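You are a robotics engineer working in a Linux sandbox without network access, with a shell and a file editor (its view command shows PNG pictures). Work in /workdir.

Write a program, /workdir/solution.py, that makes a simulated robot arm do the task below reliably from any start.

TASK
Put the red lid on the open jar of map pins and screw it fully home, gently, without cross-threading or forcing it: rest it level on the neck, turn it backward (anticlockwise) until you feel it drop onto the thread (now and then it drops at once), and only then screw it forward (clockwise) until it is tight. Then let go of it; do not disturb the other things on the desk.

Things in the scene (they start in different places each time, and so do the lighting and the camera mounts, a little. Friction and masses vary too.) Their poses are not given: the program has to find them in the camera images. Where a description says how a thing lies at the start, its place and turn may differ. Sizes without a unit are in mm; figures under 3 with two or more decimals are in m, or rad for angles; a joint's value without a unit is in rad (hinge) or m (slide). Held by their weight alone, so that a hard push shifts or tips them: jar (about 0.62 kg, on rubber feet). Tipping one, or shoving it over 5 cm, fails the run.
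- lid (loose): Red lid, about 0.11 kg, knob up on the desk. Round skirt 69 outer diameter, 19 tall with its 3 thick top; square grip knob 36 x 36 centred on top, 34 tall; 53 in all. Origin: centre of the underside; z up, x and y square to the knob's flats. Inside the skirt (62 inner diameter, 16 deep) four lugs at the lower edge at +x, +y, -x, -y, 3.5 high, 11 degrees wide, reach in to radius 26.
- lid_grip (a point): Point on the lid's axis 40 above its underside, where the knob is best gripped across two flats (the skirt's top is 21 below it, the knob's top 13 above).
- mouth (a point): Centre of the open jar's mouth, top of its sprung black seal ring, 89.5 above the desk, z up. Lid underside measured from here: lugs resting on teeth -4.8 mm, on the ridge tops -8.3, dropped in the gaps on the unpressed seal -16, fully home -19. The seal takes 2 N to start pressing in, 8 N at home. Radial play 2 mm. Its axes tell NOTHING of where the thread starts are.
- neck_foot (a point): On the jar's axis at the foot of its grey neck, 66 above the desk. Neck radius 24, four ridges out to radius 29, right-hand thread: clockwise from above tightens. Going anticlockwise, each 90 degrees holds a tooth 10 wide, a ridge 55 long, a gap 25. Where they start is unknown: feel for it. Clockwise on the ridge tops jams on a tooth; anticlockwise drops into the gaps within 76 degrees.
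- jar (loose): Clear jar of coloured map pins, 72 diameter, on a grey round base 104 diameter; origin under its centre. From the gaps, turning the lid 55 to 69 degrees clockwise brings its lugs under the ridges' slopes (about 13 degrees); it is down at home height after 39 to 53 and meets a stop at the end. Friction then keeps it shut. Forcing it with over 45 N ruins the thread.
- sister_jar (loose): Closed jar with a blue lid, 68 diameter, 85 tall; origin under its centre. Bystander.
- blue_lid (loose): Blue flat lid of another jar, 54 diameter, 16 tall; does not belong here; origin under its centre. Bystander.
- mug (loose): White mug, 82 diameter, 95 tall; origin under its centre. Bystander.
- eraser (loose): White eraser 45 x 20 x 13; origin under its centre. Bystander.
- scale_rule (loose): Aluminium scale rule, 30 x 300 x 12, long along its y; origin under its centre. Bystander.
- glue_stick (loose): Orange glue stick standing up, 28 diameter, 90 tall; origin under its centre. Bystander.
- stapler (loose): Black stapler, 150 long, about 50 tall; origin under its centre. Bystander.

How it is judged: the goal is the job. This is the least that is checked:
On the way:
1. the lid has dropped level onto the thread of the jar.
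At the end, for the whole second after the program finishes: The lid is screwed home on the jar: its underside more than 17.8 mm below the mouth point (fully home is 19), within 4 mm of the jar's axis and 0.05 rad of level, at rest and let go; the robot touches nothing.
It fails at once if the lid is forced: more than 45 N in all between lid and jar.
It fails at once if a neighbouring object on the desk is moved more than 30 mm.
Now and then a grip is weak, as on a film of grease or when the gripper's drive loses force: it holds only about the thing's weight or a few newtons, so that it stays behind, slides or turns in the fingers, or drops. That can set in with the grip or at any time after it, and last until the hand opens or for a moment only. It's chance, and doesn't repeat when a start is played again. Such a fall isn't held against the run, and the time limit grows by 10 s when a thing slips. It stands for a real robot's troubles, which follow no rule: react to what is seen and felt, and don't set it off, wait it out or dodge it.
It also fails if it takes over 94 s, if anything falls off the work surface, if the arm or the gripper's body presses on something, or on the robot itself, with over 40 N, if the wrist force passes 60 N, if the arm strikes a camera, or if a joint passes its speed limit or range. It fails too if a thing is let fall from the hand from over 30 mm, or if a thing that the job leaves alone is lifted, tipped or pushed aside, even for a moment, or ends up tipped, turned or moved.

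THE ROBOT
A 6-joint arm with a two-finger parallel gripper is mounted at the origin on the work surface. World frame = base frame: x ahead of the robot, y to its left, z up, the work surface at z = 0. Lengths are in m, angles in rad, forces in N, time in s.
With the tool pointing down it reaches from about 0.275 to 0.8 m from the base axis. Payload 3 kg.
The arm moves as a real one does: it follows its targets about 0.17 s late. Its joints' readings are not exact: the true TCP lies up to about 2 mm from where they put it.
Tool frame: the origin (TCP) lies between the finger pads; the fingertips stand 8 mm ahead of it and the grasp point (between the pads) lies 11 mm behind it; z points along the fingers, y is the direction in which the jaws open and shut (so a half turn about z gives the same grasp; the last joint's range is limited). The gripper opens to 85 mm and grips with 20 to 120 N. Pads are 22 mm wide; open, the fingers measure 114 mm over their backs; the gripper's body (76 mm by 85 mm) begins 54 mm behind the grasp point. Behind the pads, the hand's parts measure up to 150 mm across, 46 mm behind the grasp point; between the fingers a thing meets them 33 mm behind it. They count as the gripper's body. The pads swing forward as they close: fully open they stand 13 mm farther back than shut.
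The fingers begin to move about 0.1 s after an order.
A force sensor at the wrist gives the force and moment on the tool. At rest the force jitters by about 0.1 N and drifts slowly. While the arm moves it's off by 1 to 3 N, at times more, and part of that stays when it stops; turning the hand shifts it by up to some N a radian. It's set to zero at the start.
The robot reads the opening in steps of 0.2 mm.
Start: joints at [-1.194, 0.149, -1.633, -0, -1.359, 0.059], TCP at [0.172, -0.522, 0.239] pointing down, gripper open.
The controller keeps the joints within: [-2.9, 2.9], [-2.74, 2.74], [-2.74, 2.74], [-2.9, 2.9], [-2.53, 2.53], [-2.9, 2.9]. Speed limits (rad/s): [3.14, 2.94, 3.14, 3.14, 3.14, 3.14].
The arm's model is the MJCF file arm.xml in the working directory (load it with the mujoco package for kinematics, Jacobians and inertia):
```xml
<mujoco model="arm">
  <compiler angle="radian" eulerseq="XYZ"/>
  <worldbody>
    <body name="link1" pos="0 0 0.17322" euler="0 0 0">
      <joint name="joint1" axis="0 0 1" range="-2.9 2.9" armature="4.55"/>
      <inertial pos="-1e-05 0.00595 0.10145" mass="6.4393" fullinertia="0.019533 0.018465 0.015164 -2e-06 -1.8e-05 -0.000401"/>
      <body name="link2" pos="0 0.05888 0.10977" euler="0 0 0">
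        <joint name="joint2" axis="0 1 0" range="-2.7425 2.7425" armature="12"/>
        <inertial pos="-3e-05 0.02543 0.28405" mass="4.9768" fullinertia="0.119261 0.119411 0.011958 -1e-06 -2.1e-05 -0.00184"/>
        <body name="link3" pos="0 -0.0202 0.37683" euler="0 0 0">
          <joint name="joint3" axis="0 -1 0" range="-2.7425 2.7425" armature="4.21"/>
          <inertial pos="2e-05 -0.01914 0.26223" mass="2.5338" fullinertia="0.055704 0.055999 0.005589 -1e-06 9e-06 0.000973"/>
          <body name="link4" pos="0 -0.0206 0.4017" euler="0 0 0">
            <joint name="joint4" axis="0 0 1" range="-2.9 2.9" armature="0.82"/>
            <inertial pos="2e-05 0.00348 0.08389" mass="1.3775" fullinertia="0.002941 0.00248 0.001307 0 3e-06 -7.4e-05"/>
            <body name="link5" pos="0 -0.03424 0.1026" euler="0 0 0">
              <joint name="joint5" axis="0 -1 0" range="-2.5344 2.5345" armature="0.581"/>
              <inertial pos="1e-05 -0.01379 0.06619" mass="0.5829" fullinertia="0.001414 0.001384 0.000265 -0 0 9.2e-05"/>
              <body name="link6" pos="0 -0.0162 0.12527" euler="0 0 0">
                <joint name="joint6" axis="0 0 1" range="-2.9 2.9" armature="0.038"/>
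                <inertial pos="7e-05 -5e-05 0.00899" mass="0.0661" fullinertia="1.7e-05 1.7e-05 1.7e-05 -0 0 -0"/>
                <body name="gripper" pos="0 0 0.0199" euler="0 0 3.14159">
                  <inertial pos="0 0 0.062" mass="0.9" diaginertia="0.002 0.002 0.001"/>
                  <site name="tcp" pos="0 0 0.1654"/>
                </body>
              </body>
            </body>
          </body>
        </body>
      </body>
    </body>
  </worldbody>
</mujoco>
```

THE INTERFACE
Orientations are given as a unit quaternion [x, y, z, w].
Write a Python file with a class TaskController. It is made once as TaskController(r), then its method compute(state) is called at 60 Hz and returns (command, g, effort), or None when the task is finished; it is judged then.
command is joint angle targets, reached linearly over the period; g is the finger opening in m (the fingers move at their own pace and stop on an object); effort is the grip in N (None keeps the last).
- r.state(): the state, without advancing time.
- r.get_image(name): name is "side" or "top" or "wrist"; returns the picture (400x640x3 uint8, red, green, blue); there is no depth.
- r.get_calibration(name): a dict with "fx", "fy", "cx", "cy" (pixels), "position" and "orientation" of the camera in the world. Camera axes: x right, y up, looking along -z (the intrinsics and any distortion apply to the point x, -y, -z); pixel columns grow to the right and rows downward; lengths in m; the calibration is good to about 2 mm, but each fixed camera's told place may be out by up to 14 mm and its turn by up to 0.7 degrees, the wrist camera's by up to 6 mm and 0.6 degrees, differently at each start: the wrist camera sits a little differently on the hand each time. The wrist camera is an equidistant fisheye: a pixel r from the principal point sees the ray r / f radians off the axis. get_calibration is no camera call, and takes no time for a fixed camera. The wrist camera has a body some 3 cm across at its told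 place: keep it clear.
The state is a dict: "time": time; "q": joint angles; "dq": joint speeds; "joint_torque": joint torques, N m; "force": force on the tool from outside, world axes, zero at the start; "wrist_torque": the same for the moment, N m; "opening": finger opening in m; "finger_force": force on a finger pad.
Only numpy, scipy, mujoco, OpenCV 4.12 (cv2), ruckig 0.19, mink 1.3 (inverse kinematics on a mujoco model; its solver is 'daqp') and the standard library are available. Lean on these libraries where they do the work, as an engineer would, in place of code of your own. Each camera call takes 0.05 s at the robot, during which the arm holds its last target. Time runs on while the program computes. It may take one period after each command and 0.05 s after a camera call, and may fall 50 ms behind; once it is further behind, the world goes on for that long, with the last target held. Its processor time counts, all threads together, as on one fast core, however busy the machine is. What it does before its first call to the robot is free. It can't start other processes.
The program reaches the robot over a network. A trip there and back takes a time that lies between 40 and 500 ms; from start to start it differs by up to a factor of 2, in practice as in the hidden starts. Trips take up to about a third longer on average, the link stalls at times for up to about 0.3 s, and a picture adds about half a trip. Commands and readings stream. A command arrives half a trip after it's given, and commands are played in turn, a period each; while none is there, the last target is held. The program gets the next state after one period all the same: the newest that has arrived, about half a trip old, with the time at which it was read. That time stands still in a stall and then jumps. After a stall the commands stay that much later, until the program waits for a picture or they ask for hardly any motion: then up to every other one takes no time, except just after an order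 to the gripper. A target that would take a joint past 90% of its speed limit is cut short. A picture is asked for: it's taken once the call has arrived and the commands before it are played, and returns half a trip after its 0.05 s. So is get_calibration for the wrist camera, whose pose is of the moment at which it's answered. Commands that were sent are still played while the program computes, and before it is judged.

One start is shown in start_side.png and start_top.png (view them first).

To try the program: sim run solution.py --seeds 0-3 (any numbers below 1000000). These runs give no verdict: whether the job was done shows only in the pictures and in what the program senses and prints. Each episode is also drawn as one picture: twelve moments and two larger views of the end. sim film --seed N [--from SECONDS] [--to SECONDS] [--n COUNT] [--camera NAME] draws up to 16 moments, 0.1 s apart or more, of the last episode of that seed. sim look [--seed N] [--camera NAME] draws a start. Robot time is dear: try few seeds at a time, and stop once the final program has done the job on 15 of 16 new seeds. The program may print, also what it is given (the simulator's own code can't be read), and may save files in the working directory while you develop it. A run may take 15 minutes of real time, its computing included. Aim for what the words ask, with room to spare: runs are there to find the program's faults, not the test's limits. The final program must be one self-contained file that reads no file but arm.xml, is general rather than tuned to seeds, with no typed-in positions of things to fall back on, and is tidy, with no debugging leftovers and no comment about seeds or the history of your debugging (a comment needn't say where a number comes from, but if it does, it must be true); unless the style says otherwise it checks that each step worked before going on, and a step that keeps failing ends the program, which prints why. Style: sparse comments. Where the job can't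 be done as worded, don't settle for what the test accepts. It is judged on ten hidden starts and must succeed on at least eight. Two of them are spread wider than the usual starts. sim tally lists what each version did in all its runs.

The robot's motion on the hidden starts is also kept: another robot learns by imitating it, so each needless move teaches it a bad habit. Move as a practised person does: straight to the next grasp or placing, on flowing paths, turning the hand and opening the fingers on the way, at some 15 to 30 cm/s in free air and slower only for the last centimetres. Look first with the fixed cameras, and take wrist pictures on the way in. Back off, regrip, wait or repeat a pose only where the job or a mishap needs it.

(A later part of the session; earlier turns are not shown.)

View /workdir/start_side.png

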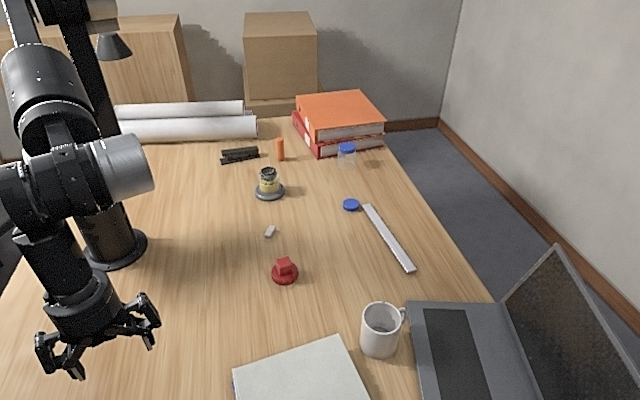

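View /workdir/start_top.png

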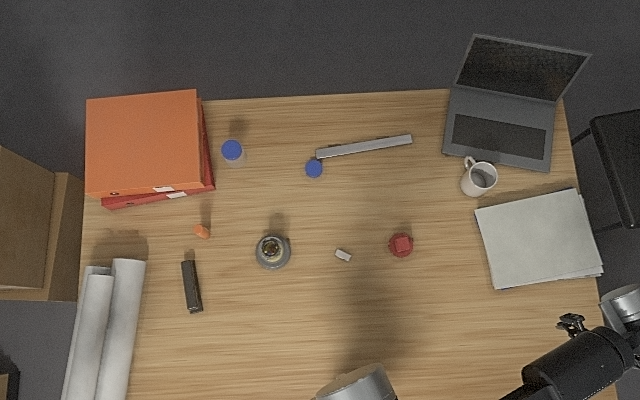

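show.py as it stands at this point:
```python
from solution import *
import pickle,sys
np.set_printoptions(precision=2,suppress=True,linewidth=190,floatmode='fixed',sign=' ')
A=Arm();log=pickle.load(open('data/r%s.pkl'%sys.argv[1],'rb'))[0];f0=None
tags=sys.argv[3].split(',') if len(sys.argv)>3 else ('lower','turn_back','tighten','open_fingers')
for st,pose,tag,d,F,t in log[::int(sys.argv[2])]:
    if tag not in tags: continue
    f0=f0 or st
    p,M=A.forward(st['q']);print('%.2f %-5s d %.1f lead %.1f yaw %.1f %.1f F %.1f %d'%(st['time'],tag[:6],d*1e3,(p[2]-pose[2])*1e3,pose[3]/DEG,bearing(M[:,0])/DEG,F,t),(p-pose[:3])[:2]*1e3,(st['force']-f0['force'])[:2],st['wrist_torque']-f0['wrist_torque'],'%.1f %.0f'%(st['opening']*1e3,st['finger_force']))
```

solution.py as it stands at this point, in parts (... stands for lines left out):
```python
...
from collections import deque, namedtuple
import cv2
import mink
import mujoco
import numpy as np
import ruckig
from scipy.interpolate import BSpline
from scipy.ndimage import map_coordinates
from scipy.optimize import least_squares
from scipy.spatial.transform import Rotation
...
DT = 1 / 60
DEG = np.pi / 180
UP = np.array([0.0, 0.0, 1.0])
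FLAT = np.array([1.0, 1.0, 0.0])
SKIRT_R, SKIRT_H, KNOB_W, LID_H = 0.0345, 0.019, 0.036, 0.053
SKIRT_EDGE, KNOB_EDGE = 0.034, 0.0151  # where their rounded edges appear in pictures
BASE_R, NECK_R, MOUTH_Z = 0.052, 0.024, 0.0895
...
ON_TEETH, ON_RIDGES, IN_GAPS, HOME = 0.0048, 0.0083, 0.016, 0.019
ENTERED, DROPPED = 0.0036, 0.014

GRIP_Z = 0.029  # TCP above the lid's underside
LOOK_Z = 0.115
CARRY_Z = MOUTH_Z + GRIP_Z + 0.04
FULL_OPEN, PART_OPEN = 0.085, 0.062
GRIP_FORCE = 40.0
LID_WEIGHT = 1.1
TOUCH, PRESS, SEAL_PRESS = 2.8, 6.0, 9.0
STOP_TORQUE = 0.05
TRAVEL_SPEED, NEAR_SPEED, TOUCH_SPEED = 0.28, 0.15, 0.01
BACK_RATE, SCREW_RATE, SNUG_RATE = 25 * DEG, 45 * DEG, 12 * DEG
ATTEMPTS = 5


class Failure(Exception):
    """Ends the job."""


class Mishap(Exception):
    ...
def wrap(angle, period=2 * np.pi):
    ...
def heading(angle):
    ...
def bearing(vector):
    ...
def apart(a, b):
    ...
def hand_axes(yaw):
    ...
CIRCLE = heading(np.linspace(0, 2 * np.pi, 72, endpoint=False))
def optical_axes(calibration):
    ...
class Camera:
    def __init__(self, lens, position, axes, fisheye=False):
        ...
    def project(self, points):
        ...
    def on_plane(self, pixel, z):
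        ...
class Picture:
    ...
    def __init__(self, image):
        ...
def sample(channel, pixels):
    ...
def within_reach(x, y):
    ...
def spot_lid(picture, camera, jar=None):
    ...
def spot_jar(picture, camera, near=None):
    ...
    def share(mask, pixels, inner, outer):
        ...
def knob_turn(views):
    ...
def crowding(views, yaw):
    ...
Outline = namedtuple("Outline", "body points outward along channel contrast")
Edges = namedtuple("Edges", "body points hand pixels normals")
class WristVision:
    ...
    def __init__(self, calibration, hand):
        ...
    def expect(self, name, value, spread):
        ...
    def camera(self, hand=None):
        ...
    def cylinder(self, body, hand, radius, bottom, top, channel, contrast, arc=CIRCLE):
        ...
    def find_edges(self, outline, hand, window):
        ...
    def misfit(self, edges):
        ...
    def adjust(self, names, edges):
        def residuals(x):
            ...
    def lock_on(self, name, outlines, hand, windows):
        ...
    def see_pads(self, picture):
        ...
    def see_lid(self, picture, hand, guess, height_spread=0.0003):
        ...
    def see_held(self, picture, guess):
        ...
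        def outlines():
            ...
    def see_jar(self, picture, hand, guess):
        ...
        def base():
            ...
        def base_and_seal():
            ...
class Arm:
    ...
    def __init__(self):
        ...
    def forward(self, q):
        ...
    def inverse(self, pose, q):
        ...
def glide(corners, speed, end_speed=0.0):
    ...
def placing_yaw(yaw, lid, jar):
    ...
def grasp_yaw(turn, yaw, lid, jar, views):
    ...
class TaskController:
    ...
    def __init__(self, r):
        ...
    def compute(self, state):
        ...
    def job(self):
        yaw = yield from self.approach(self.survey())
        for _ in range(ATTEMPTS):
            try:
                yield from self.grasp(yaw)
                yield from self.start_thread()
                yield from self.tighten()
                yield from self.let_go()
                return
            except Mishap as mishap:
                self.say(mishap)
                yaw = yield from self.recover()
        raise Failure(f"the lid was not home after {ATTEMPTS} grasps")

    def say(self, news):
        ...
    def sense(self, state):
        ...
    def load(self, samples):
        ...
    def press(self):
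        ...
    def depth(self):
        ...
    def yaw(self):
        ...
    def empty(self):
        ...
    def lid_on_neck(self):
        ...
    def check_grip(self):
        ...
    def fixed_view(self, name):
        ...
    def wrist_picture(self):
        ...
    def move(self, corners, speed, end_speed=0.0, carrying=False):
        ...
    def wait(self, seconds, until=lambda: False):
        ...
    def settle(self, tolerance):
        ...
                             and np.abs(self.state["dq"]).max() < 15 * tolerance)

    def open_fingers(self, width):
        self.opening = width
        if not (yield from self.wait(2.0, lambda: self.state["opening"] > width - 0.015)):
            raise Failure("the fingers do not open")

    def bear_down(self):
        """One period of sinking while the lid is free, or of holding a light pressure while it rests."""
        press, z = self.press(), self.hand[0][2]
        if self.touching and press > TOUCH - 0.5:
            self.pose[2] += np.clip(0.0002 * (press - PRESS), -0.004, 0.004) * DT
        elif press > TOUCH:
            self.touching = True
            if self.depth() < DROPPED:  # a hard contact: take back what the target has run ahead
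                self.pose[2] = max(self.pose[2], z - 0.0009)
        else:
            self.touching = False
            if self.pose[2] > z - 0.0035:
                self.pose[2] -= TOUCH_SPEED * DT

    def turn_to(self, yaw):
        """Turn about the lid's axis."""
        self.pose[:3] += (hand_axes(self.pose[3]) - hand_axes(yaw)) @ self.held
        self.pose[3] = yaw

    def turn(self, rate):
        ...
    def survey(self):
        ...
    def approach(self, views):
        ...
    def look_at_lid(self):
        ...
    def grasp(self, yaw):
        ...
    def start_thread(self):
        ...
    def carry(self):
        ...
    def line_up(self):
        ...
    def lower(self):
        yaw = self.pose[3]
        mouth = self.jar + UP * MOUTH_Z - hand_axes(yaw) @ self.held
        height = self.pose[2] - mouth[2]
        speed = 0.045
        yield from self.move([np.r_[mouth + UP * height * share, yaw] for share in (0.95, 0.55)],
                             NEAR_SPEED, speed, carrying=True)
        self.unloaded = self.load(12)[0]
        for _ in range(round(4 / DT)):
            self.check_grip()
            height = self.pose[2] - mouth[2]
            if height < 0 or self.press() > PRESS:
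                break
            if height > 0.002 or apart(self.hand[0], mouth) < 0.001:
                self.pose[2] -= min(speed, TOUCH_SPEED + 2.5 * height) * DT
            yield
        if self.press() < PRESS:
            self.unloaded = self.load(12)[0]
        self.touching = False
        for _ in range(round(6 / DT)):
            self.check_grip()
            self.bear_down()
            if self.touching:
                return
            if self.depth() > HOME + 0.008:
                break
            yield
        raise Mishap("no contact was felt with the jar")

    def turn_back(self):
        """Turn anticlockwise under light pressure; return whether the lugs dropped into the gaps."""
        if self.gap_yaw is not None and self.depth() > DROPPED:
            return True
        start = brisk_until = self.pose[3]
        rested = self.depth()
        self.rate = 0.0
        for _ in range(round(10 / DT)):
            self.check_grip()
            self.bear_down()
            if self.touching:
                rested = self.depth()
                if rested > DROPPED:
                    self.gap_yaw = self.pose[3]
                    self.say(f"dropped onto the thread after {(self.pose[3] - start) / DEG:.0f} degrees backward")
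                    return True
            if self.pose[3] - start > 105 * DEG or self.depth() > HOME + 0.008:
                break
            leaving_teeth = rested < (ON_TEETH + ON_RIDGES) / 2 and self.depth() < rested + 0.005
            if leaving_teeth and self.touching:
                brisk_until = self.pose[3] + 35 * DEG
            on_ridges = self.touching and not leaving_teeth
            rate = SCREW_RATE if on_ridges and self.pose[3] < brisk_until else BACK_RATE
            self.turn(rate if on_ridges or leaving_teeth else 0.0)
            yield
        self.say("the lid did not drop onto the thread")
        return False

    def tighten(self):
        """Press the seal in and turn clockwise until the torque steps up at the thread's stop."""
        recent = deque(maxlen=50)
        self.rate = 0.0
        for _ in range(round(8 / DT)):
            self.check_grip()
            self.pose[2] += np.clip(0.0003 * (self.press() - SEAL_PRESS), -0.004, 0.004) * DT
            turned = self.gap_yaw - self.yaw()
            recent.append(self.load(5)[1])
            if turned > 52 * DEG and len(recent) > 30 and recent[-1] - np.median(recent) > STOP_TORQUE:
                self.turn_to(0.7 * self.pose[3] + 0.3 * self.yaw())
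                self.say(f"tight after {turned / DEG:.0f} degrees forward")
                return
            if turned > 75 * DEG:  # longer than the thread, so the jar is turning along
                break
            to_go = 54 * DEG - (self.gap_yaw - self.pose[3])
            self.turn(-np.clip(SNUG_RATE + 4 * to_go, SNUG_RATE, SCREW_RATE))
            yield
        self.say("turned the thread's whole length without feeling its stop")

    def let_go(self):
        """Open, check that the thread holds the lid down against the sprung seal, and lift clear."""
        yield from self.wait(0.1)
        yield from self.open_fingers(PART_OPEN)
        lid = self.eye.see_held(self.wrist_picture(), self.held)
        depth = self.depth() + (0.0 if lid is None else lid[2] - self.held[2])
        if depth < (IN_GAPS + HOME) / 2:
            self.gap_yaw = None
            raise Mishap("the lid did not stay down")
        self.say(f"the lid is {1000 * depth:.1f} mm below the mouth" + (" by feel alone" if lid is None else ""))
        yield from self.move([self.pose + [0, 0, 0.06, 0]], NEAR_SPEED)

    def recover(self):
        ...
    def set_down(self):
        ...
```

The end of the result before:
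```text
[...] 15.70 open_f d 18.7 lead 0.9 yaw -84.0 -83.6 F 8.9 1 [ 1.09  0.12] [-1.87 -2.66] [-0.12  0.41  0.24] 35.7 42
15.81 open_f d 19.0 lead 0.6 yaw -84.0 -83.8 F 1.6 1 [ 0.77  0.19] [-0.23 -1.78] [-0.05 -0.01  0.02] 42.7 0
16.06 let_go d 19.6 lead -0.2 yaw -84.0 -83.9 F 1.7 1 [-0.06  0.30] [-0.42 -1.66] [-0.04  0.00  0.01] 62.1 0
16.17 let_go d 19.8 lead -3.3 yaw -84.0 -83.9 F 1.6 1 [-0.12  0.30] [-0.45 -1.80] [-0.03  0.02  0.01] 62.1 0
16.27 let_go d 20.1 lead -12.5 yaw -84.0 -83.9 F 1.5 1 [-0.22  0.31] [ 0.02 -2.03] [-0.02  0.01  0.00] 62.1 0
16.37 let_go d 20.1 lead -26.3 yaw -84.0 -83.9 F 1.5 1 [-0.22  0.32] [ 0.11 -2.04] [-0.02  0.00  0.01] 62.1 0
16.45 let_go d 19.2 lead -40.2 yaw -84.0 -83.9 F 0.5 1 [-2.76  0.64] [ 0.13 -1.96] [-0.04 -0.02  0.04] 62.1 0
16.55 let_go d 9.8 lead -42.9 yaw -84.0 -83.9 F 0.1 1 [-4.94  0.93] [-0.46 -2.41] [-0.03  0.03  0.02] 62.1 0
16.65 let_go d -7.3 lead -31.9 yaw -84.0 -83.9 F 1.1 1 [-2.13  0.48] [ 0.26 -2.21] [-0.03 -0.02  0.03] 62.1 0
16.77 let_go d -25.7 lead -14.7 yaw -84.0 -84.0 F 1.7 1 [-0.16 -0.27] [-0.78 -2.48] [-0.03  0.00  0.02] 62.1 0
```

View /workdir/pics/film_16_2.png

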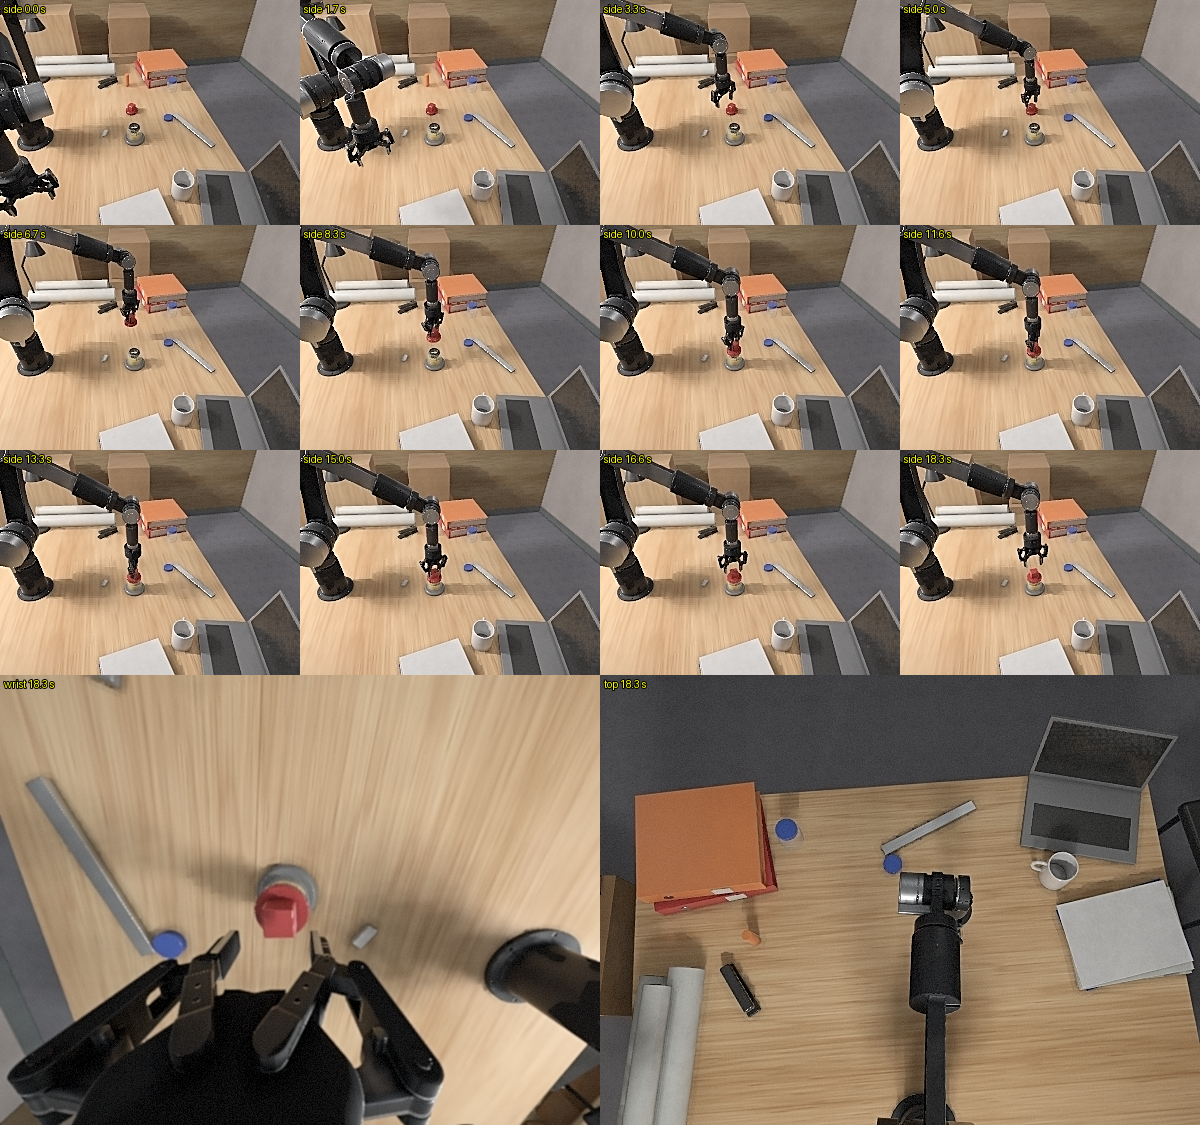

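```bash
cd /workdir; cat > ed.py <<'E'
s=open('solution.py').read()
def sub(a,b,new):
    global s
    i=s.index(a);j=s.index(b,i) if b else len(s);s=s[:i]+new+s[j:]
def rep(a,b):
    global s
    assert a in s,a
    s=s.replace(a,b)
def save():
    open('solution.py','w').write(s);open('dev.py','w').write(s+open('devtail.py').read())
E
python - <<'E'
from ed import *
rep("2.8, 6.0, 9.0","2.8, 8.0, 9.0\nFIRM_PRESS = 24.0  # the most that meeting the jar at an unexpected height may cost")
sub("    def bear_down","    def turn_to",'''    def give(self):
        """How far the hand yields upward, in m/N."""
        return (self.pose[0] ** 2 + self.pose[1] ** 2 + FOREARM ** 2) / JOINT_STIFFNESS

    def bear_down(self):
        """One period of sinking until the lid rests under light pressure.

        Force feedback comes too late for hard contacts, so the force is set by how far the target may lead the hand.
        """
        depth, z, light = self.depth(), self.hand[0][2], PRESS * self.give()
        self.touching = self.press() > TOUCH - 0.5 * self.touching
        if self.touching and depth < DROPPED:
            lead = light
            self.pose[2] = max(self.pose[2], z - 1.5 * light)
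        else:
            free = min((level - depth for level in (ON_TEETH, ON_RIDGES, HOME) if level > depth - 0.0005), default=0.001)
            lead = min(light + max(free - 0.0002, 0), FIRM_PRESS * self.give() if depth < DROPPED else HOME - IN_GAPS)
        self.pose[2] -= np.clip(self.pose[2] - (z - lead), 0, 2 * TOUCH_SPEED * DT)

''')
rep("ATTEMPTS = 5","FOREARM, JOINT_STIFFNESS = 0.4, 6000.0\nATTEMPTS = 5")
rep('''            self.pose[2] += np.clip(0.0003 * (self.press() - SEAL_PRESS), -0.004, 0.004) * DT
''','''            if self.pose[2] > self.hand[0][2] - FIRM_PRESS * self.give():
                self.pose[2] -= np.clip(0.0003 * (SEAL_PRESS - self.press()), 0, 0.002) * DT
''')
rep('''degrees forward")
                return
''','''degrees forward")
                return True
''')
rep('''feeling its stop")
''','''feeling its stop")
        return False
''')
rep('''turn clockwise until the torque steps up at the thread's stop."""''','''turn clockwise; return whether the torque stepped up at the thread's stop."""''')
rep('''                yield from self.tighten()
                yield from self.let_go()''','''                felt_stop = yield from self.tighten()
                yield from self.let_go(felt_stop)''')
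rep("def let_go(self):","def let_go(self, felt_stop):")
rep("if depth < (IN_GAPS + HOME) / 2:","if depth < (IN_GAPS + 0.001 if felt_stop else HOME - 0.0012):")
rep("round(10 / DT)","round(14 / DT)");rep("round(6 / DT)","round(10 / DT)")
save()
E
cat >> devtail.py <<'E'
_c = TaskController.compute
def _cc(s, st):
    o = _c(s, st)
    if o is None: print('   peakF', {t: round(float(max([l[4] for l in s.log if l[2] == t] or [0])), 1) for t in ('lower', 'turn_back', 'tighten')})
    return o
TaskController.compute = _cc
E
cat solution.py devtail.py > dev.py; sim run dev.py --seeds 2-7 | grep -v drawn;  python show.py 274363 6 | cut -c1-140 | sed -n 14,60p
```

```text
seed 2: ran (19.01 s, 0.07 s of it while the program computed)
  peaks (forces smoothed over 0.04 s; joint_speed as a share of its limit): {'wrist_N': 14.66, 'joint_speed': 0.25}
  printed:
        shift q=1.00 [ 5.25 -1.69  0.3 ] prior [0. 0. 0.]
        lid q=0.81 [510.75 125.35  -0.02] prior [512.87 122.06  -0.  ]
        jar q=0.64 [493.87 -97.71   0.15] prior [496. -98.   0.]
        jar q=0.81 [494.55 -97.23  -2.39] prior [496. -98.   0.]
        held q=0.94 [-0.41  0.19 29.4 ] prior [-0.14  0.   29.32]
    14.0 s: dropped onto the thread after 28 degrees backward
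    16.2 s: tight after 60 degrees forward
        held q=0.85 [-0.38 -0.62 28.28] prior [-0.37  0.2  29.32]
    16.7 s: the lid is 18.6 mm below the mouth
    log 274363
       peakF {'lower': 1.9, 'turn_back': 9.1, 'tighten': 9.1}
seed 3: ran (19.2 s, 0.07 s of it while the program computed)
  peaks (forces smoothed over 0.04 s; joint_speed as a share of its limit): {'wrist_N': 12.47, 'joint_speed': 0.25}
  printed:
        shift q=1.00 [ 0.46 -1.15  3.65] prior [0. 0. 0.]
        lid q=0.76 [ 525.67 -302.13   -0.01] prior [ 528.33 -304.99   -0.  ]
        jar q=0.64 [605.84 266.75   0.26] prior [608. 266.   0.]
        jar q=0.75 [606.27 266.54  -3.45] prior [608. 266.   0.]
        held q=0.97 [-0.33  0.26 29.11] prior [-0.62  0.   29.66]
    13.7 s: dropped onto the thread after 56 degrees backward
    16.4 s: tight after 63 degrees forward
        held q=0.85 [ 0.04  0.22 27.91] prior [-0.58  0.19 29.66]
    17.0 s: the lid is 18.4 mm below the mouth
    log 286462
       peakF {'lower': 1.1, 'turn_back': 8.0, 'tighten': 9.5}
seed 4: ran (20.12 s, 0.07 s of it while the program computed)
  peaks (forces smoothed over 0.04 s; joint_speed as a share of its limit): {'wrist_N': 14.52, 'joint_speed': 0.37}
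  printed:
        shift q=1.00 [-0.03 -1.   -3.5 ] prior [0. 0. 0.]
        lid q=0.85 [599.53 105.38  -0.  ] prior [597.54 102.16  -0.  ]
        jar q=0.88 [494.29 -79.36  -2.55] prior [496. -78.   0.]
        jar q=0.90 [494.38 -79.37  -2.87] prior [496. -78.   0.]
        held q=0.91 [ 0.4   0.18 29.55] prior [ 0.2   0.   29.72]
    15.0 s: dropped onto the thread after 70 degrees backward
    17.4 s: tight after 61 degrees forward
        held q=0.85 [ 0.62 -0.07 28.42] prior [ 0.33  0.15 29.72]
    17.9 s: the lid is 18.2 mm below the mouth
    log 258618
       peakF {'lower': 1.4, 'turn_back': 9.0, 'tighten': 9.4}
seed 5: ran (19.75 s, 0.07 s of it while the program computed)
  peaks (forces smoothed over 0.04 s; joint_speed as a share of its limit): {'wrist_N': 11.36, 'joint_speed': 0.24}
  printed:
        shift q=1.00 [-3.32 -2.15 -1.6 ] prior [0. 0. 0.]
        lid q=0.89 [ 670.08 -251.34   -0.01] prior [ 672.45 -252.96   -0.  ]
        jar q=0.49 [539.31 312.38   0.2 ] prior [540. 314.   0.]
        jar q=0.68 [540.47 312.75  -1.69] prior [540. 314.   0.]
        held q=0.82 [-1.08  0.2  29.1 ] prior [-0.56  0.   29.74]
    14.4 s: dropped onto the thread after 33 degrees backward
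    17.0 s: tight after 63 degrees forward
        held q=0.73 [-1.12  0.66 27.79] prior [-1.35  0.12 29.74]
    17.6 s: the lid is 17.9 mm below the mouth
    log 270028
       peakF {'lower': 1.9, 'turn_back': 7.8, 'tighten': 9.7}
seed 6: ran (20.17 s, 0.07 s of it while the program computed)
  peaks (forces smoothed over 0.04 s; joint_speed as a share of its limit): {'wrist_N': 12.3, 'joint_speed': 0.25}
  printed:
        shift q=1.00 [ 1.1  -2.59  5.32] prior [0. 0. 0.]
        lid q=0.76 [ 586.02 -136.36    0.  ] prior [ 588.71 -134.03   -0.  ]
        jar q=0.51 [525.32 247.6    0.75] prior [528. 250.   0.]
        jar q=0.74 [526.26 248.02  -1.82] prior [528. 250.   0.]
        held q=0.97 [ 0.43  0.33 29.34] prior [-0.26 -0.   29.61]
    14.3 s: dropped onto the thread after 75 degrees backward
    17.2 s: tight after 65 degrees forward
        held q=0.85 [ 1.01  0.99 27.17] prior [ 0.31  0.3  29.61]
    18.0 s: the lid is 18.3 mm below the mouth
    log 293657
       peakF {'lower': 1.7, 'turn_back': 11.3, 'tighten': 8.4}
seed 7: ran (21.74 s, 0.07 s of it while the program computed)
  peaks (forces smoothed over 0.04 s; joint_speed as a share of its limit): {'wrist_N': 10.14, 'joint_speed': 0.25}
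  printed:
        shift q=1.00 [1.24 0.71 2.27] prior [0. 0. 0.]
        lid q=0.81 [588.27 214.05  -0.  ] prior [588.48 210.08  -0.  ]
        jar q=0.86 [ 457.75 -250.66   -1.84] prior [ 460. -250.    0.]
        jar q=0.85 [ 457.75 -250.5    -2.74] prior [ 460. -250.    0.]
        held q=0.88 [ 0.12  0.15 29.96] prior [ 0.01  0.   29.64]
    16.6 s: dropped onto the thread after 78 degrees backward
    19.0 s: tight after 63 degrees forward
        held q=0.85 [ 0.76 -0.18 28.25] prior [ 0.27  0.2  29.64]
    19.5 s: the lid is 18.7 mm below the mouth
    log 250706
       peakF {'lower': 1.2, 'turn_back': 9.8, 'tighten': 9.1}
6 run
9.12 lower d -11.4 lead 7.5 yaw -50.0 -50.0 F 0.4 0 [-0.02  0.11] [ 0.19 -0.09] [-0.01 -0.00  0.01] 35.7 40
9.21 lower d -8.1 lead 6.0 yaw -50.0 -50.0 F -0.1 0 [-0.05  0.11] [ 0.20 -0.37] [-0.01  0.01 -0.01] 35.7 40
9.32 lower d -5.2 lead 4.5 yaw -50.0 -50.0 F 0.2 0 [-0.02  0.11] [-0.07 -0.29] [-0.01 -0.00  0.00] 35.7 40
9.42 lower d -3.1 lead 3.2 yaw -50.0 -50.0 F 0.2 0 [ 0.01  0.10] [-0.18 -0.18] [-0.00 -0.00  0.01] 35.7 40
9.53 lower d -1.4 lead 1.7 yaw -50.0 -50.0 F 0.1 0 [ 0.02  0.10] [-0.17 -0.66] [-0.01  0.01 -0.01] 35.7 40
9.62 lower d -0.5 lead 1.7 yaw -50.0 -50.0 F 0.2 0 [ 0.00  0.10] [-0.18 -0.23] [-0.01  0.00 -0.01] 35.7 40
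9.62 lower d -0.5 lead 1.7 yaw -50.0 -50.0 F 0.2 0 [ 0.00  0.10] [-0.18 -0.23] [-0.01  0.00 -0.01] 35.7 40
9.82 lower d 0.6 lead 1.7 yaw -50.0 -50.0 F 0.3 0 [ 0.08  0.09] [ 0.00 -0.15] [-0.00  0.01  0.01] 35.7 40
9.92 lower d 1.0 lead 1.7 yaw -50.0 -50.0 F 0.0 0 [ 0.03  0.10] [-0.08 -0.34] [-0.02  0.01  0.01] 35.7 40
10.02 lower d 1.5 lead 1.7 yaw -50.0 -50.0 F 0.2 0 [ 0.07  0.09] [-0.11 -0.18] [ 0.01  0.01 -0.01] 35.7 40
10.12 lower d 2.2 lead 1.7 yaw -50.0 -50.0 F -0.1 0 [ 0.03  0.10] [ 0.25 -0.35] [ 0.00 -0.00 -0.00] 35.7 40
10.22 lower d 2.8 lead 1.7 yaw -50.0 -50.0 F -0.0 0 [ 0.00  0.10] [ 0.16 -0.27] [ 0.00  0.00  0.00] 35.7 40
10.32 lower d 3.4 lead 1.7 yaw -50.0 -50.0 F -0.2 0 [ 0.03  0.10] [ 0.31 -0.28] [ 0.00  0.00  0.02] 35.7 40
10.42 lower d 4.0 lead 1.1 yaw -50.0 -50.0 F 0.1 0 [ 0.03  0.10] [ 0.04 -0.26] [ 0.00 -0.02  0.00] 35.7 40
10.51 lower d 4.6 lead 0.6 yaw -50.0 -50.0 F -0.2 0 [ 0.01  0.10] [ 0.06 -0.27] [-0.01  0.00  0.00] 35.7 40
10.62 lower d 5.1 lead 0.6 yaw -50.0 -50.0 F -0.0 0 [-0.02  0.10] [ 0.05 -0.36] [ 0.01  0.01  0.00] 35.7 40
10.72 lower d 5.2 lead 0.6 yaw -50.0 -50.0 F 0.0 0 [ 0.01  0.10] [ 0.26 -0.10] [-0.00  0.00  0.01] 35.7 40
10.82 lower d 5.4 lead 1.4 yaw -50.0 -50.0 F 0.1 0 [ 0.04  0.10] [ 0.25 -0.47] [-0.01  0.02 -0.00] 35.7 40
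10.92 lower d 5.7 lead 1.7 yaw -50.0 -50.0 F 0.0 0 [ 0.02  0.10] [ 0.14 -0.53] [-0.01  0.01 -0.01] 35.7 40
11.02 lower d 6.2 lead 1.7 yaw -50.0 -50.0 F 0.1 0 [ 0.08  0.09] [ 0.11 -0.62] [-0.00  0.00  0.00] 35.7 40
11.12 lower d 7.1 lead 1.6 yaw -50.0 -50.0 F 0.3 0 [ 0.00  0.10] [ 0.18 -0.25] [-0.01  0.01  0.00] 35.7 40
11.21 lower d 7.6 lead 1.1 yaw -50.0 -50.0 F 0.4 0 [-0.02  0.10] [ 0.23 -0.38] [-0.02  0.02 -0.00] 35.7 40
11.32 turn_b d 7.9 lead 0.7 yaw -49.2 -50.0 F 8.8 1 [ 0.04  0.09] [-1.15  0.35] [ 0.07  0.27 -0.01] 35.7 41
11.42 turn_b d 7.9 lead 0.7 yaw -46.7 -50.0 F 9.0 1 [ 0.04  0.07] [-1.02  0.42] [ 0.08  0.29  0.00] 35.7 41
11.53 turn_b d 7.9 lead 0.7 yaw -44.2 -49.2 F 8.5 1 [ 0.25  0.02] [-0.65 -0.15] [-0.02  0.22 -0.05] 35.7 41
11.62 turn_b d 7.9 lead 0.7 yaw -41.7 -47.7 F 8.1 1 [ 0.45 -0.03] [-0.02  0.32] [-0.05  0.12 -0.04] 35.7 41
11.72 turn_b d 7.9 lead 0.7 yaw -39.2 -45.5 F 8.7 1 [ 0.48 -0.05] [ 0.41  0.15] [-0.04  0.09 -0.03] 35.7 41
11.82 turn_b d 7.9 lead 0.7 yaw -36.7 -42.9 F 9.0 1 [ 0.49 -0.07] [ 0.09 -0.21] [-0.03  0.09 -0.04] 35.7 41
11.93 turn_b d 7.9 lead 0.7 yaw -34.2 -40.4 F 8.8 1 [ 0.48 -0.09] [-0.02  0.13] [-0.04  0.10 -0.04] 35.7 41
12.02 turn_b d 7.9 lead 0.7 yaw -31.7 -38.2 F 8.5 1 [ 0.47 -0.11] [ 0.12  0.24] [-0.05  0.08 -0.03] 35.7 41
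12.12 turn_b d 8.0 lead 0.7 yaw -29.2 -35.8 F 7.0 1 [ 0.46 -0.12] [ 0.07  0.53] [-0.04  0.07 -0.02] 35.7 40
12.22 turn_b d 8.0 lead 0.7 yaw -26.7 -33.3 F 6.3 1 [ 0.46 -0.14] [ 0.49  0.28] [-0.02  0.07 -0.02] 35.7 40
12.31 turn_b d 8.0 lead 0.7 yaw -24.2 -31.0 F 4.6 1 [ 0.44 -0.15] [ 0.39  0.52] [-0.00  0.07 -0.02] 35.7 40
12.41 turn_b d 8.0 lead 0.6 yaw -22.2 -28.5 F 1.2 0 [ 0.42 -0.16] [-0.05  0.67] [-0.00  0.02 -0.01] 35.7 40
12.52 turn_b d 8.0 lead 0.6 yaw -22.1 -25.8 F -0.1 0 [ 0.41 -0.16] [ 0.48  0.09] [-0.01 -0.00 -0.02] 35.7 40
12.62 turn_b d 8.0 lead 0.6 yaw -22.1 -23.7 F -0.1 0 [ 0.42 -0.16] [-0.13  0.30] [-0.02 -0.00 -0.01] 35.7 40
12.71 turn_b d 8.0 lead 0.6 yaw -22.1 -22.7 F 0.6 0 [ 0.41 -0.16] [-0.11  0.40] [-0.01  0.01 -0.01] 35.7 40
12.82 turn_b d 8.3 lead 0.6 yaw -22.1 -22.3 F 0.5 0 [ 0.26 -0.14] [-0.11  0.70] [-0.01 -0.00  0.01] 35.7 40
12.93 turn_b d 9.2 lead 1.3 yaw -22.1 -22.2 F 0.1 0 [-0.47 -0.04] [-0.28  0.52] [-0.01 -0.01 -0.02] 35.7 40
13.03 turn_b d 9.4 lead 1.7 yaw -22.1 -22.1 F 0.3 0 [-0.49 -0.04] [-0.24  0.63] [-0.01  0.02  0.02] 35.7 40
13.12 turn_b d 9.8 lead 1.7 yaw -22.1 -22.1 F 0.3 0 [ 0.22 -0.13] [ 0.04  0.52] [-0.02  0.00 -0.00] 35.7 40
13.22 turn_b d 10.7 lead 1.7 yaw -22.1 -22.1 F 0.2 0 [ 0.10 -0.12] [-0.20  0.51] [-0.00  0.01 -0.00] 35.7 40
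13.32 turn_b d 11.6 lead 1.7 yaw -22.1 -22.1 F 0.2 0 [-0.29 -0.06] [-0.10  0.73] [-0.02  0.00  0.00] 35.7 40
13.42 turn_b d 12.1 lead 1.7 yaw -22.1 -22.1 F 0.3 0 [-0.13 -0.09] [-0.23  0.39] [-0.01 -0.00  0.01] 35.7 40
13.53 turn_b d 12.9 lead 1.7 yaw -22.1 -22.1 F 0.3 0 [-0.06 -0.09] [-0.21  0.70] [-0.03  0.02 -0.01] 35.7 40
13.62 turn_b d 13.5 lead 1.7 yaw -22.1 -22.1 F 0.2 0 [-0.08 -0.09] [ 0.00  0.69] [-0.00  0.00  0.00] 35.7 40
13.72 turn_b d 14.2 lead 2.1 yaw -22.1 -22.1 F 0.0 0 [-0.04 -0.10] [ 0.13  0.65] [-0.01  0.00 -0.01] 35.7 40
```

```bash
cd /workdir; cat > t8.py <<'E'
from solution import *
import pickle,sys,glob
np.set_printoptions(precision=2,suppress=True,linewidth=190)
A=Arm();rows=[]
for k in sys.argv[1:]:
    log,P,cal=pickle.load(open(f'data/r{k}.pkl','rb'));P=[p for p in P if p[0]=='wrist']
    W=WristVision(cal['wrist'],A.forward(log[0][0]['q']));W.see_pads(Picture(P[0][1]))
    T=[l for l in log if l[2]=='tighten'];B=[l[3] for l in log if l[2]=='turn_back' and l[5] and .007<l[3]<.011]
    tz=np.array([l[0]['wrist_torque'][2] for l in log if l[2] in('tighten','let_go')]);n=len(T)
    sm=np.convolve(tz,np.ones(5)/5)[:len(tz)];ex=np.array([sm[i]-np.median(sm[i-50:i]) for i in range(n-60,n+6)])
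    p=Picture(P[-2][1]);h=A.forward(P[-2][2]['q']);j=W.see_jar(p,h,T[0][1][:3]*FLAT);cam=W.camera(h)
    print(k,'ridge %.1f end %.1f'%(np.median(B)*1e3 if B else 0,T[-1][3]*1e3),'torque noise max %.3f step %.3f'%(ex[:48].max(),ex[48:].max()))
    S=2;x0,y0=170,90;col=[]
    for i in(-2,-1):
        im=cv2.resize(P[i][1][y0:y0+260,x0:x0+260,::-1],None,fx=S,fy=S,interpolation=cv2.INTER_CUBIC);cam=W.camera(A.forward(P[i][2]['q']))
        dot=lambda Q,c:[cv2.circle(im,tuple(np.round((q-[x0,y0]+.5)*S).astype(int).tolist()),1,c,-1) for q in cam.project(Q+W.value['jar'])]
        dot(CIRCLE*BASE_R+UP*.005,(0,255,0))
        if i==-2:dot(CIRCLE*NECK_R+UP*MOUTH_Z,(0,255,255))
        col.append(im)
    rows.append(np.hstack(col))
cv2.imwrite('pics/z.png',np.vstack([np.hstack(rows[i:i+2]) for i in (0,2,4)]))
E
python t8.py 274363 286462 258618 270028 293657 250706
```

View /workdir/pics/z.png

```text
274363 ridge 7.9 end 18.8 torque noise max 0.016 step 0.142
286462 ridge 8.0 end 19.2 torque noise max 0.005 step 0.141
258618 ridge 7.8 end 19.2 torque noise max 0.007 step 0.138
270028 ridge 7.9 end 19.1 torque noise max 0.008 step 0.141
293657 ridge 8.0 end 18.8 torque noise max 0.018 step 0.106
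250706 ridge 7.9 end 19.1 torque noise max 0.006 step 0.143
```

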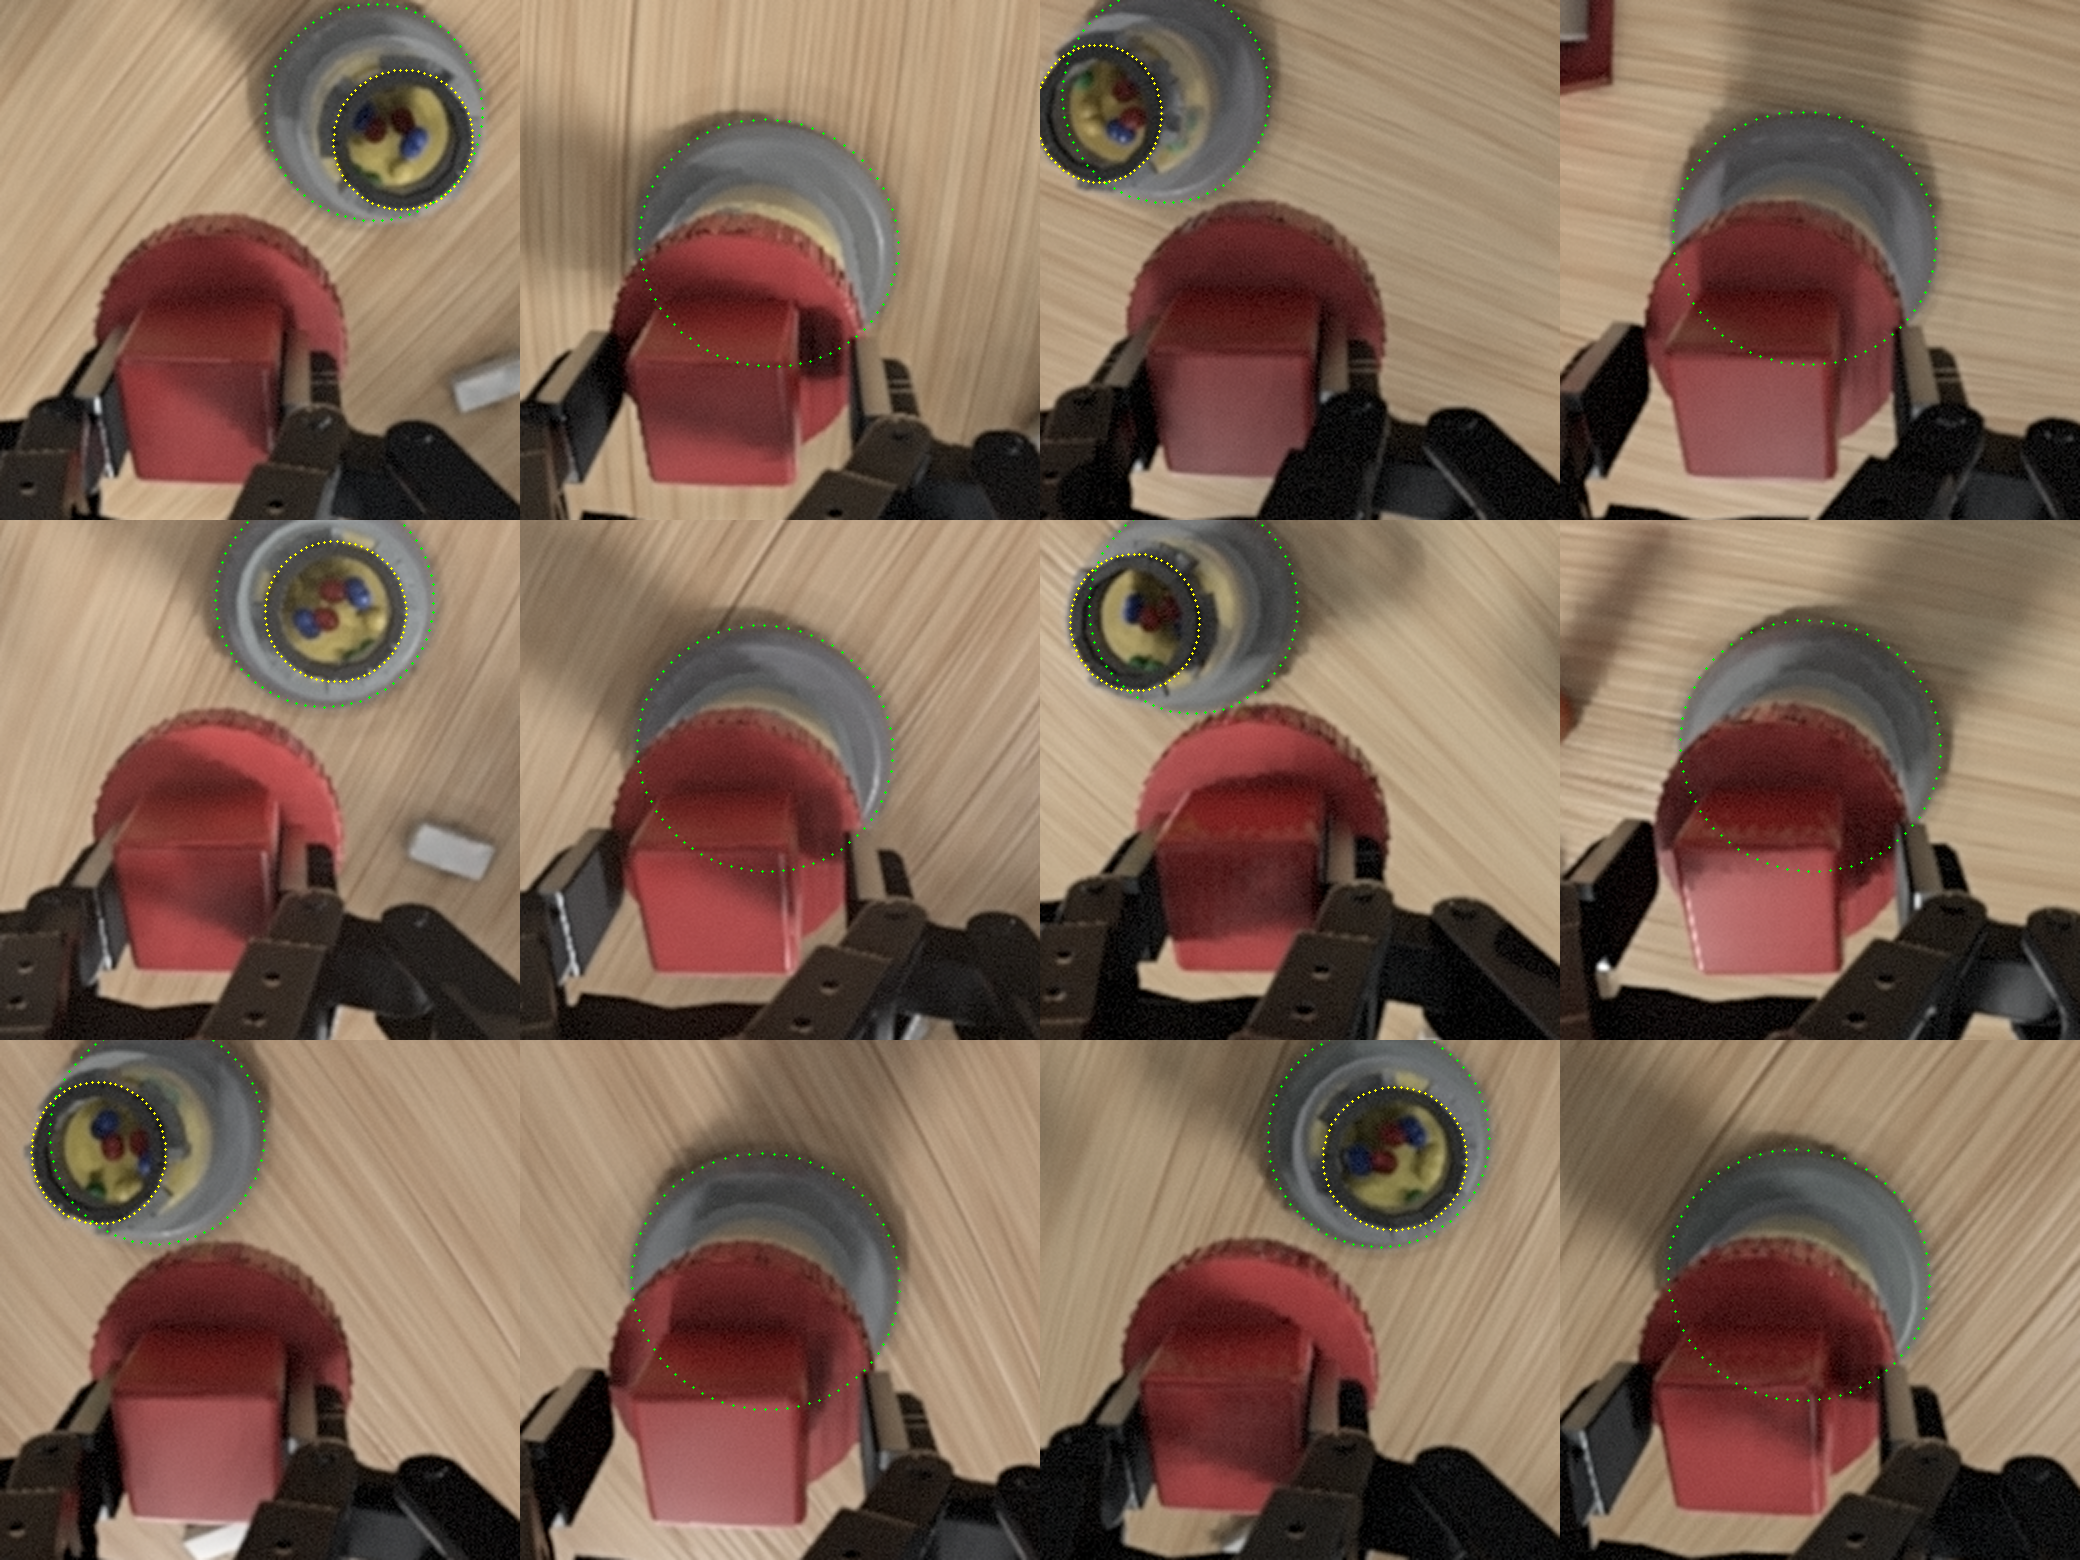

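```bash
cd /workdir; cat > inj.py <<'E'

def _hook(s, tag, out):
    q, g, e = out
    s.n = getattr(s, 'n', {}); s.n[tag] = s.n.get(tag, 0) + 1; s.k = getattr(s, 'k', 0)
    trig = {'behind': tag == 'carry', 'drop': tag == 'carry' and s.n[tag] > 62, 'dropnear': tag == 'lower' and s.n[tag] > 60,
            'hover': tag == 'line_up', 'turn': tag == 'tighten' and s.n[tag] > 40, 'back': tag == 'turn_back' and s.n[tag] > 30}.get(MODE, False)
    if MODE == 'slid' and tag == 'carry' and s.k == 0: s.k = 99; s.held[2] -= .009; s.lid[2] -= .009
    if (trig and s.k == 0) or 0 < s.k < (40 if MODE == 'behind' else 14):
        s.k += 1; g = max(g, .0365 if MODE not in ('turn', 'back') else .044)
    return q, g, e
TaskController.hook = _hook
if MODE == 'slid':
    _g = TaskController.grasp
    def grasp(s, yaw):
        if s.held is None: s.lid[2] += .009
        yield from _g(s, yaw)
    TaskController.grasp = grasp
E
cat > runinj.sh <<'E'
(cat solution.py devtail.py; echo "MODE='$1'"; cat inj.py) > inj_$1.py; echo == $1; sim run inj_$1.py --seeds $2 | grep -v -e ' jar q' -e 'shift q'
E
for a in "behind 1" "drop 3" "dropnear 4" "turn 2" "slid 6"; do bash runinj.sh $a; done
```

```text
== behind
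seed 1: ran (24.22 s, 0.07 s of it while the program computed)
  peaks (forces smoothed over 0.04 s; joint_speed as a share of its limit): {'wrist_N': 10.39, 'joint_speed': 0.25}
  printed:
        lid q=0.85 [631.04 116.78   0.01] prior [631.49 114.35  -0.  ]
    6.8 s: the lid slipped out of the fingers
        lid q=0.79 [628.1  115.48   0.01] prior [629.63 111.75  -0.  ]
        held q=1.00 [-0.16  0.09 29.83] prior [-0.16  0.   29.57]
    19.3 s: dropped onto the thread after 68 degrees backward
    21.6 s: tight after 62 degrees forward
        held q=0.88 [ 0.41  0.01 28.4 ] prior [-0.04  0.13 29.57]
    22.1 s: the lid is 18.9 mm below the mouth
    log 255921
       peakF {'lower': 1.5, 'turn_back': 8.6, 'tighten': 8.9}
seed 1 drawn, picture: /workdir/pics/film_23_1.png
1 run
== drop
seed 3: ran (22.5 s, 0.06 s of it while the program computed)
  peaks (forces smoothed over 0.04 s; joint_speed as a share of its limit): {'wrist_N': 14.0, 'joint_speed': 0.57}
  printed:
        lid q=0.75 [ 525.63 -302.16   -0.01] prior [ 528.33 -304.98   -0.  ]
    6.1 s: the lid slipped out of the fingers
        lid q=0.85 [ 576.67 -185.15    0.  ] prior [ 579.16 -182.27   -0.  ]
        held q=0.91 [ 0.95  0.15 29.53] prior [-0.08 -0.   29.57]
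    17.6 s: dropped onto the thread after 12 degrees backward
    19.8 s: tight after 60 degrees forward
        held q=0.85 [ 1.72  0.28 27.27] prior [ 0.93  0.14 29.57]
    20.3 s: the lid is 18.3 mm below the mouth
    log 286462
       peakF {'lower': 1.7, 'turn_back': 6.9, 'tighten': 8.7}
seed 3 drawn, picture: /workdir/pics/film_24_3.png
1 run
== dropnear
seed 4: ran (20.15 s, 0.06 s of it while the program computed)
  peaks (forces smoothed over 0.04 s; joint_speed as a share of its limit): {'wrist_N': 14.77, 'joint_speed': 0.37}
  printed:
        lid q=0.85 [599.54 105.43  -0.  ] prior [597.54 102.15  -0.  ]
        held q=0.91 [ 0.45  0.21 29.56] prior [ 0.21  0.   29.73]
    15.0 s: dropped onto the thread after 69 degrees backward
    17.4 s: tight after 61 degrees forward
        held q=0.88 [ 0.6   0.12 28.49] prior [ 0.37  0.19 29.73]
    18.0 s: the lid is 18.0 mm below the mouth
    log 258618
       peakF {'lower': 2.7, 'turn_back': 9.2, 'tighten': 9.4}
seed 4 drawn, picture: /workdir/pics/film_25_4.png
1 run
== turn
seed 2: ran (22.62 s, 0.05 s of it while the program computed)
  peaks (forces smoothed over 0.04 s; joint_speed as a share of its limit): {'wrist_N': 15.16, 'joint_speed': 0.25}
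  printed:
        lid q=0.83 [510.71 125.11  -0.01] prior [512.88 121.9   -0.  ]
        held q=0.97 [-0.43  0.18 29.3 ] prior [-0.14  0.   29.33]
    14.0 s: dropped onto the thread after 28 degrees backward
    14.8 s: the lid turned in the fingers
        lid q=0.65 [496.03 -96.36  72.03] prior [ 497.93 -104.47   81.2 ]
    19.7 s: turned the thread's whole length without feeling its stop
        held q=0.76 [ 0.75 -0.1  25.22] prior [ 0.77 -0.   27.15]
    20.5 s: the lid is 18.1 mm below the mouth
    log 274363
       peakF {'lower': 2.0, 'turn_back': 9.1, 'tighten': 8.6}
seed 2 drawn, picture: /workdir/pics/film_26_2.png
1 run
== slid
seed 6: ran (38.61 s, 0.06 s of it while the program computed)
  peaks (forces smoothed over 0.04 s; joint_speed as a share of its limit): {'wrist_N': 14.7, 'joint_speed': 0.64}
  printed:
        lid q=0.78 [ 586.09 -136.27    0.01] prior [ 588.66 -134.01   -0.  ]
        held q=0.97 [ 0.46  0.21 38.96] prior [-0.27 -0.   20.63]
    10.7 s: the lid slid in the fingers and may not be level
        lid q=0.76 [528.   248.56  84.47] prior [529.39 249.66  81.2 ]
    17.7 s: the lid did not drop onto the thread
        held q=0.91 [ 0.29  0.44 30.11] prior [ 0.04  0.   28.95]
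    27.4 s: dropped onto the thread after 82 degrees backward
    29.1 s: tight after 52 degrees forward
        held q=0.94 [ 0.48  1.62 29.51] prior [ 0.82  0.59 28.95]
    29.7 s: the lid did not stay down
        lid q=0.76 [526.28 246.79  71.72] prior [528.39 254.76  81.2 ]
    32.4 s: dropped onto the thread after 0 degrees backward
    35.7 s: tight after 73 degrees forward
        held q=0.79 [ 3.56  0.34 24.44] prior [ 2.63 -0.   27.19]
    36.2 s: the lid is 17.4 mm below the mouth
    log 293657
       peakF {'lower': 2.8, 'turn_back': 11.5, 'tighten': 14.8}
seed 6 drawn, picture: /workdir/pics/film_27_6.png
1 run
```

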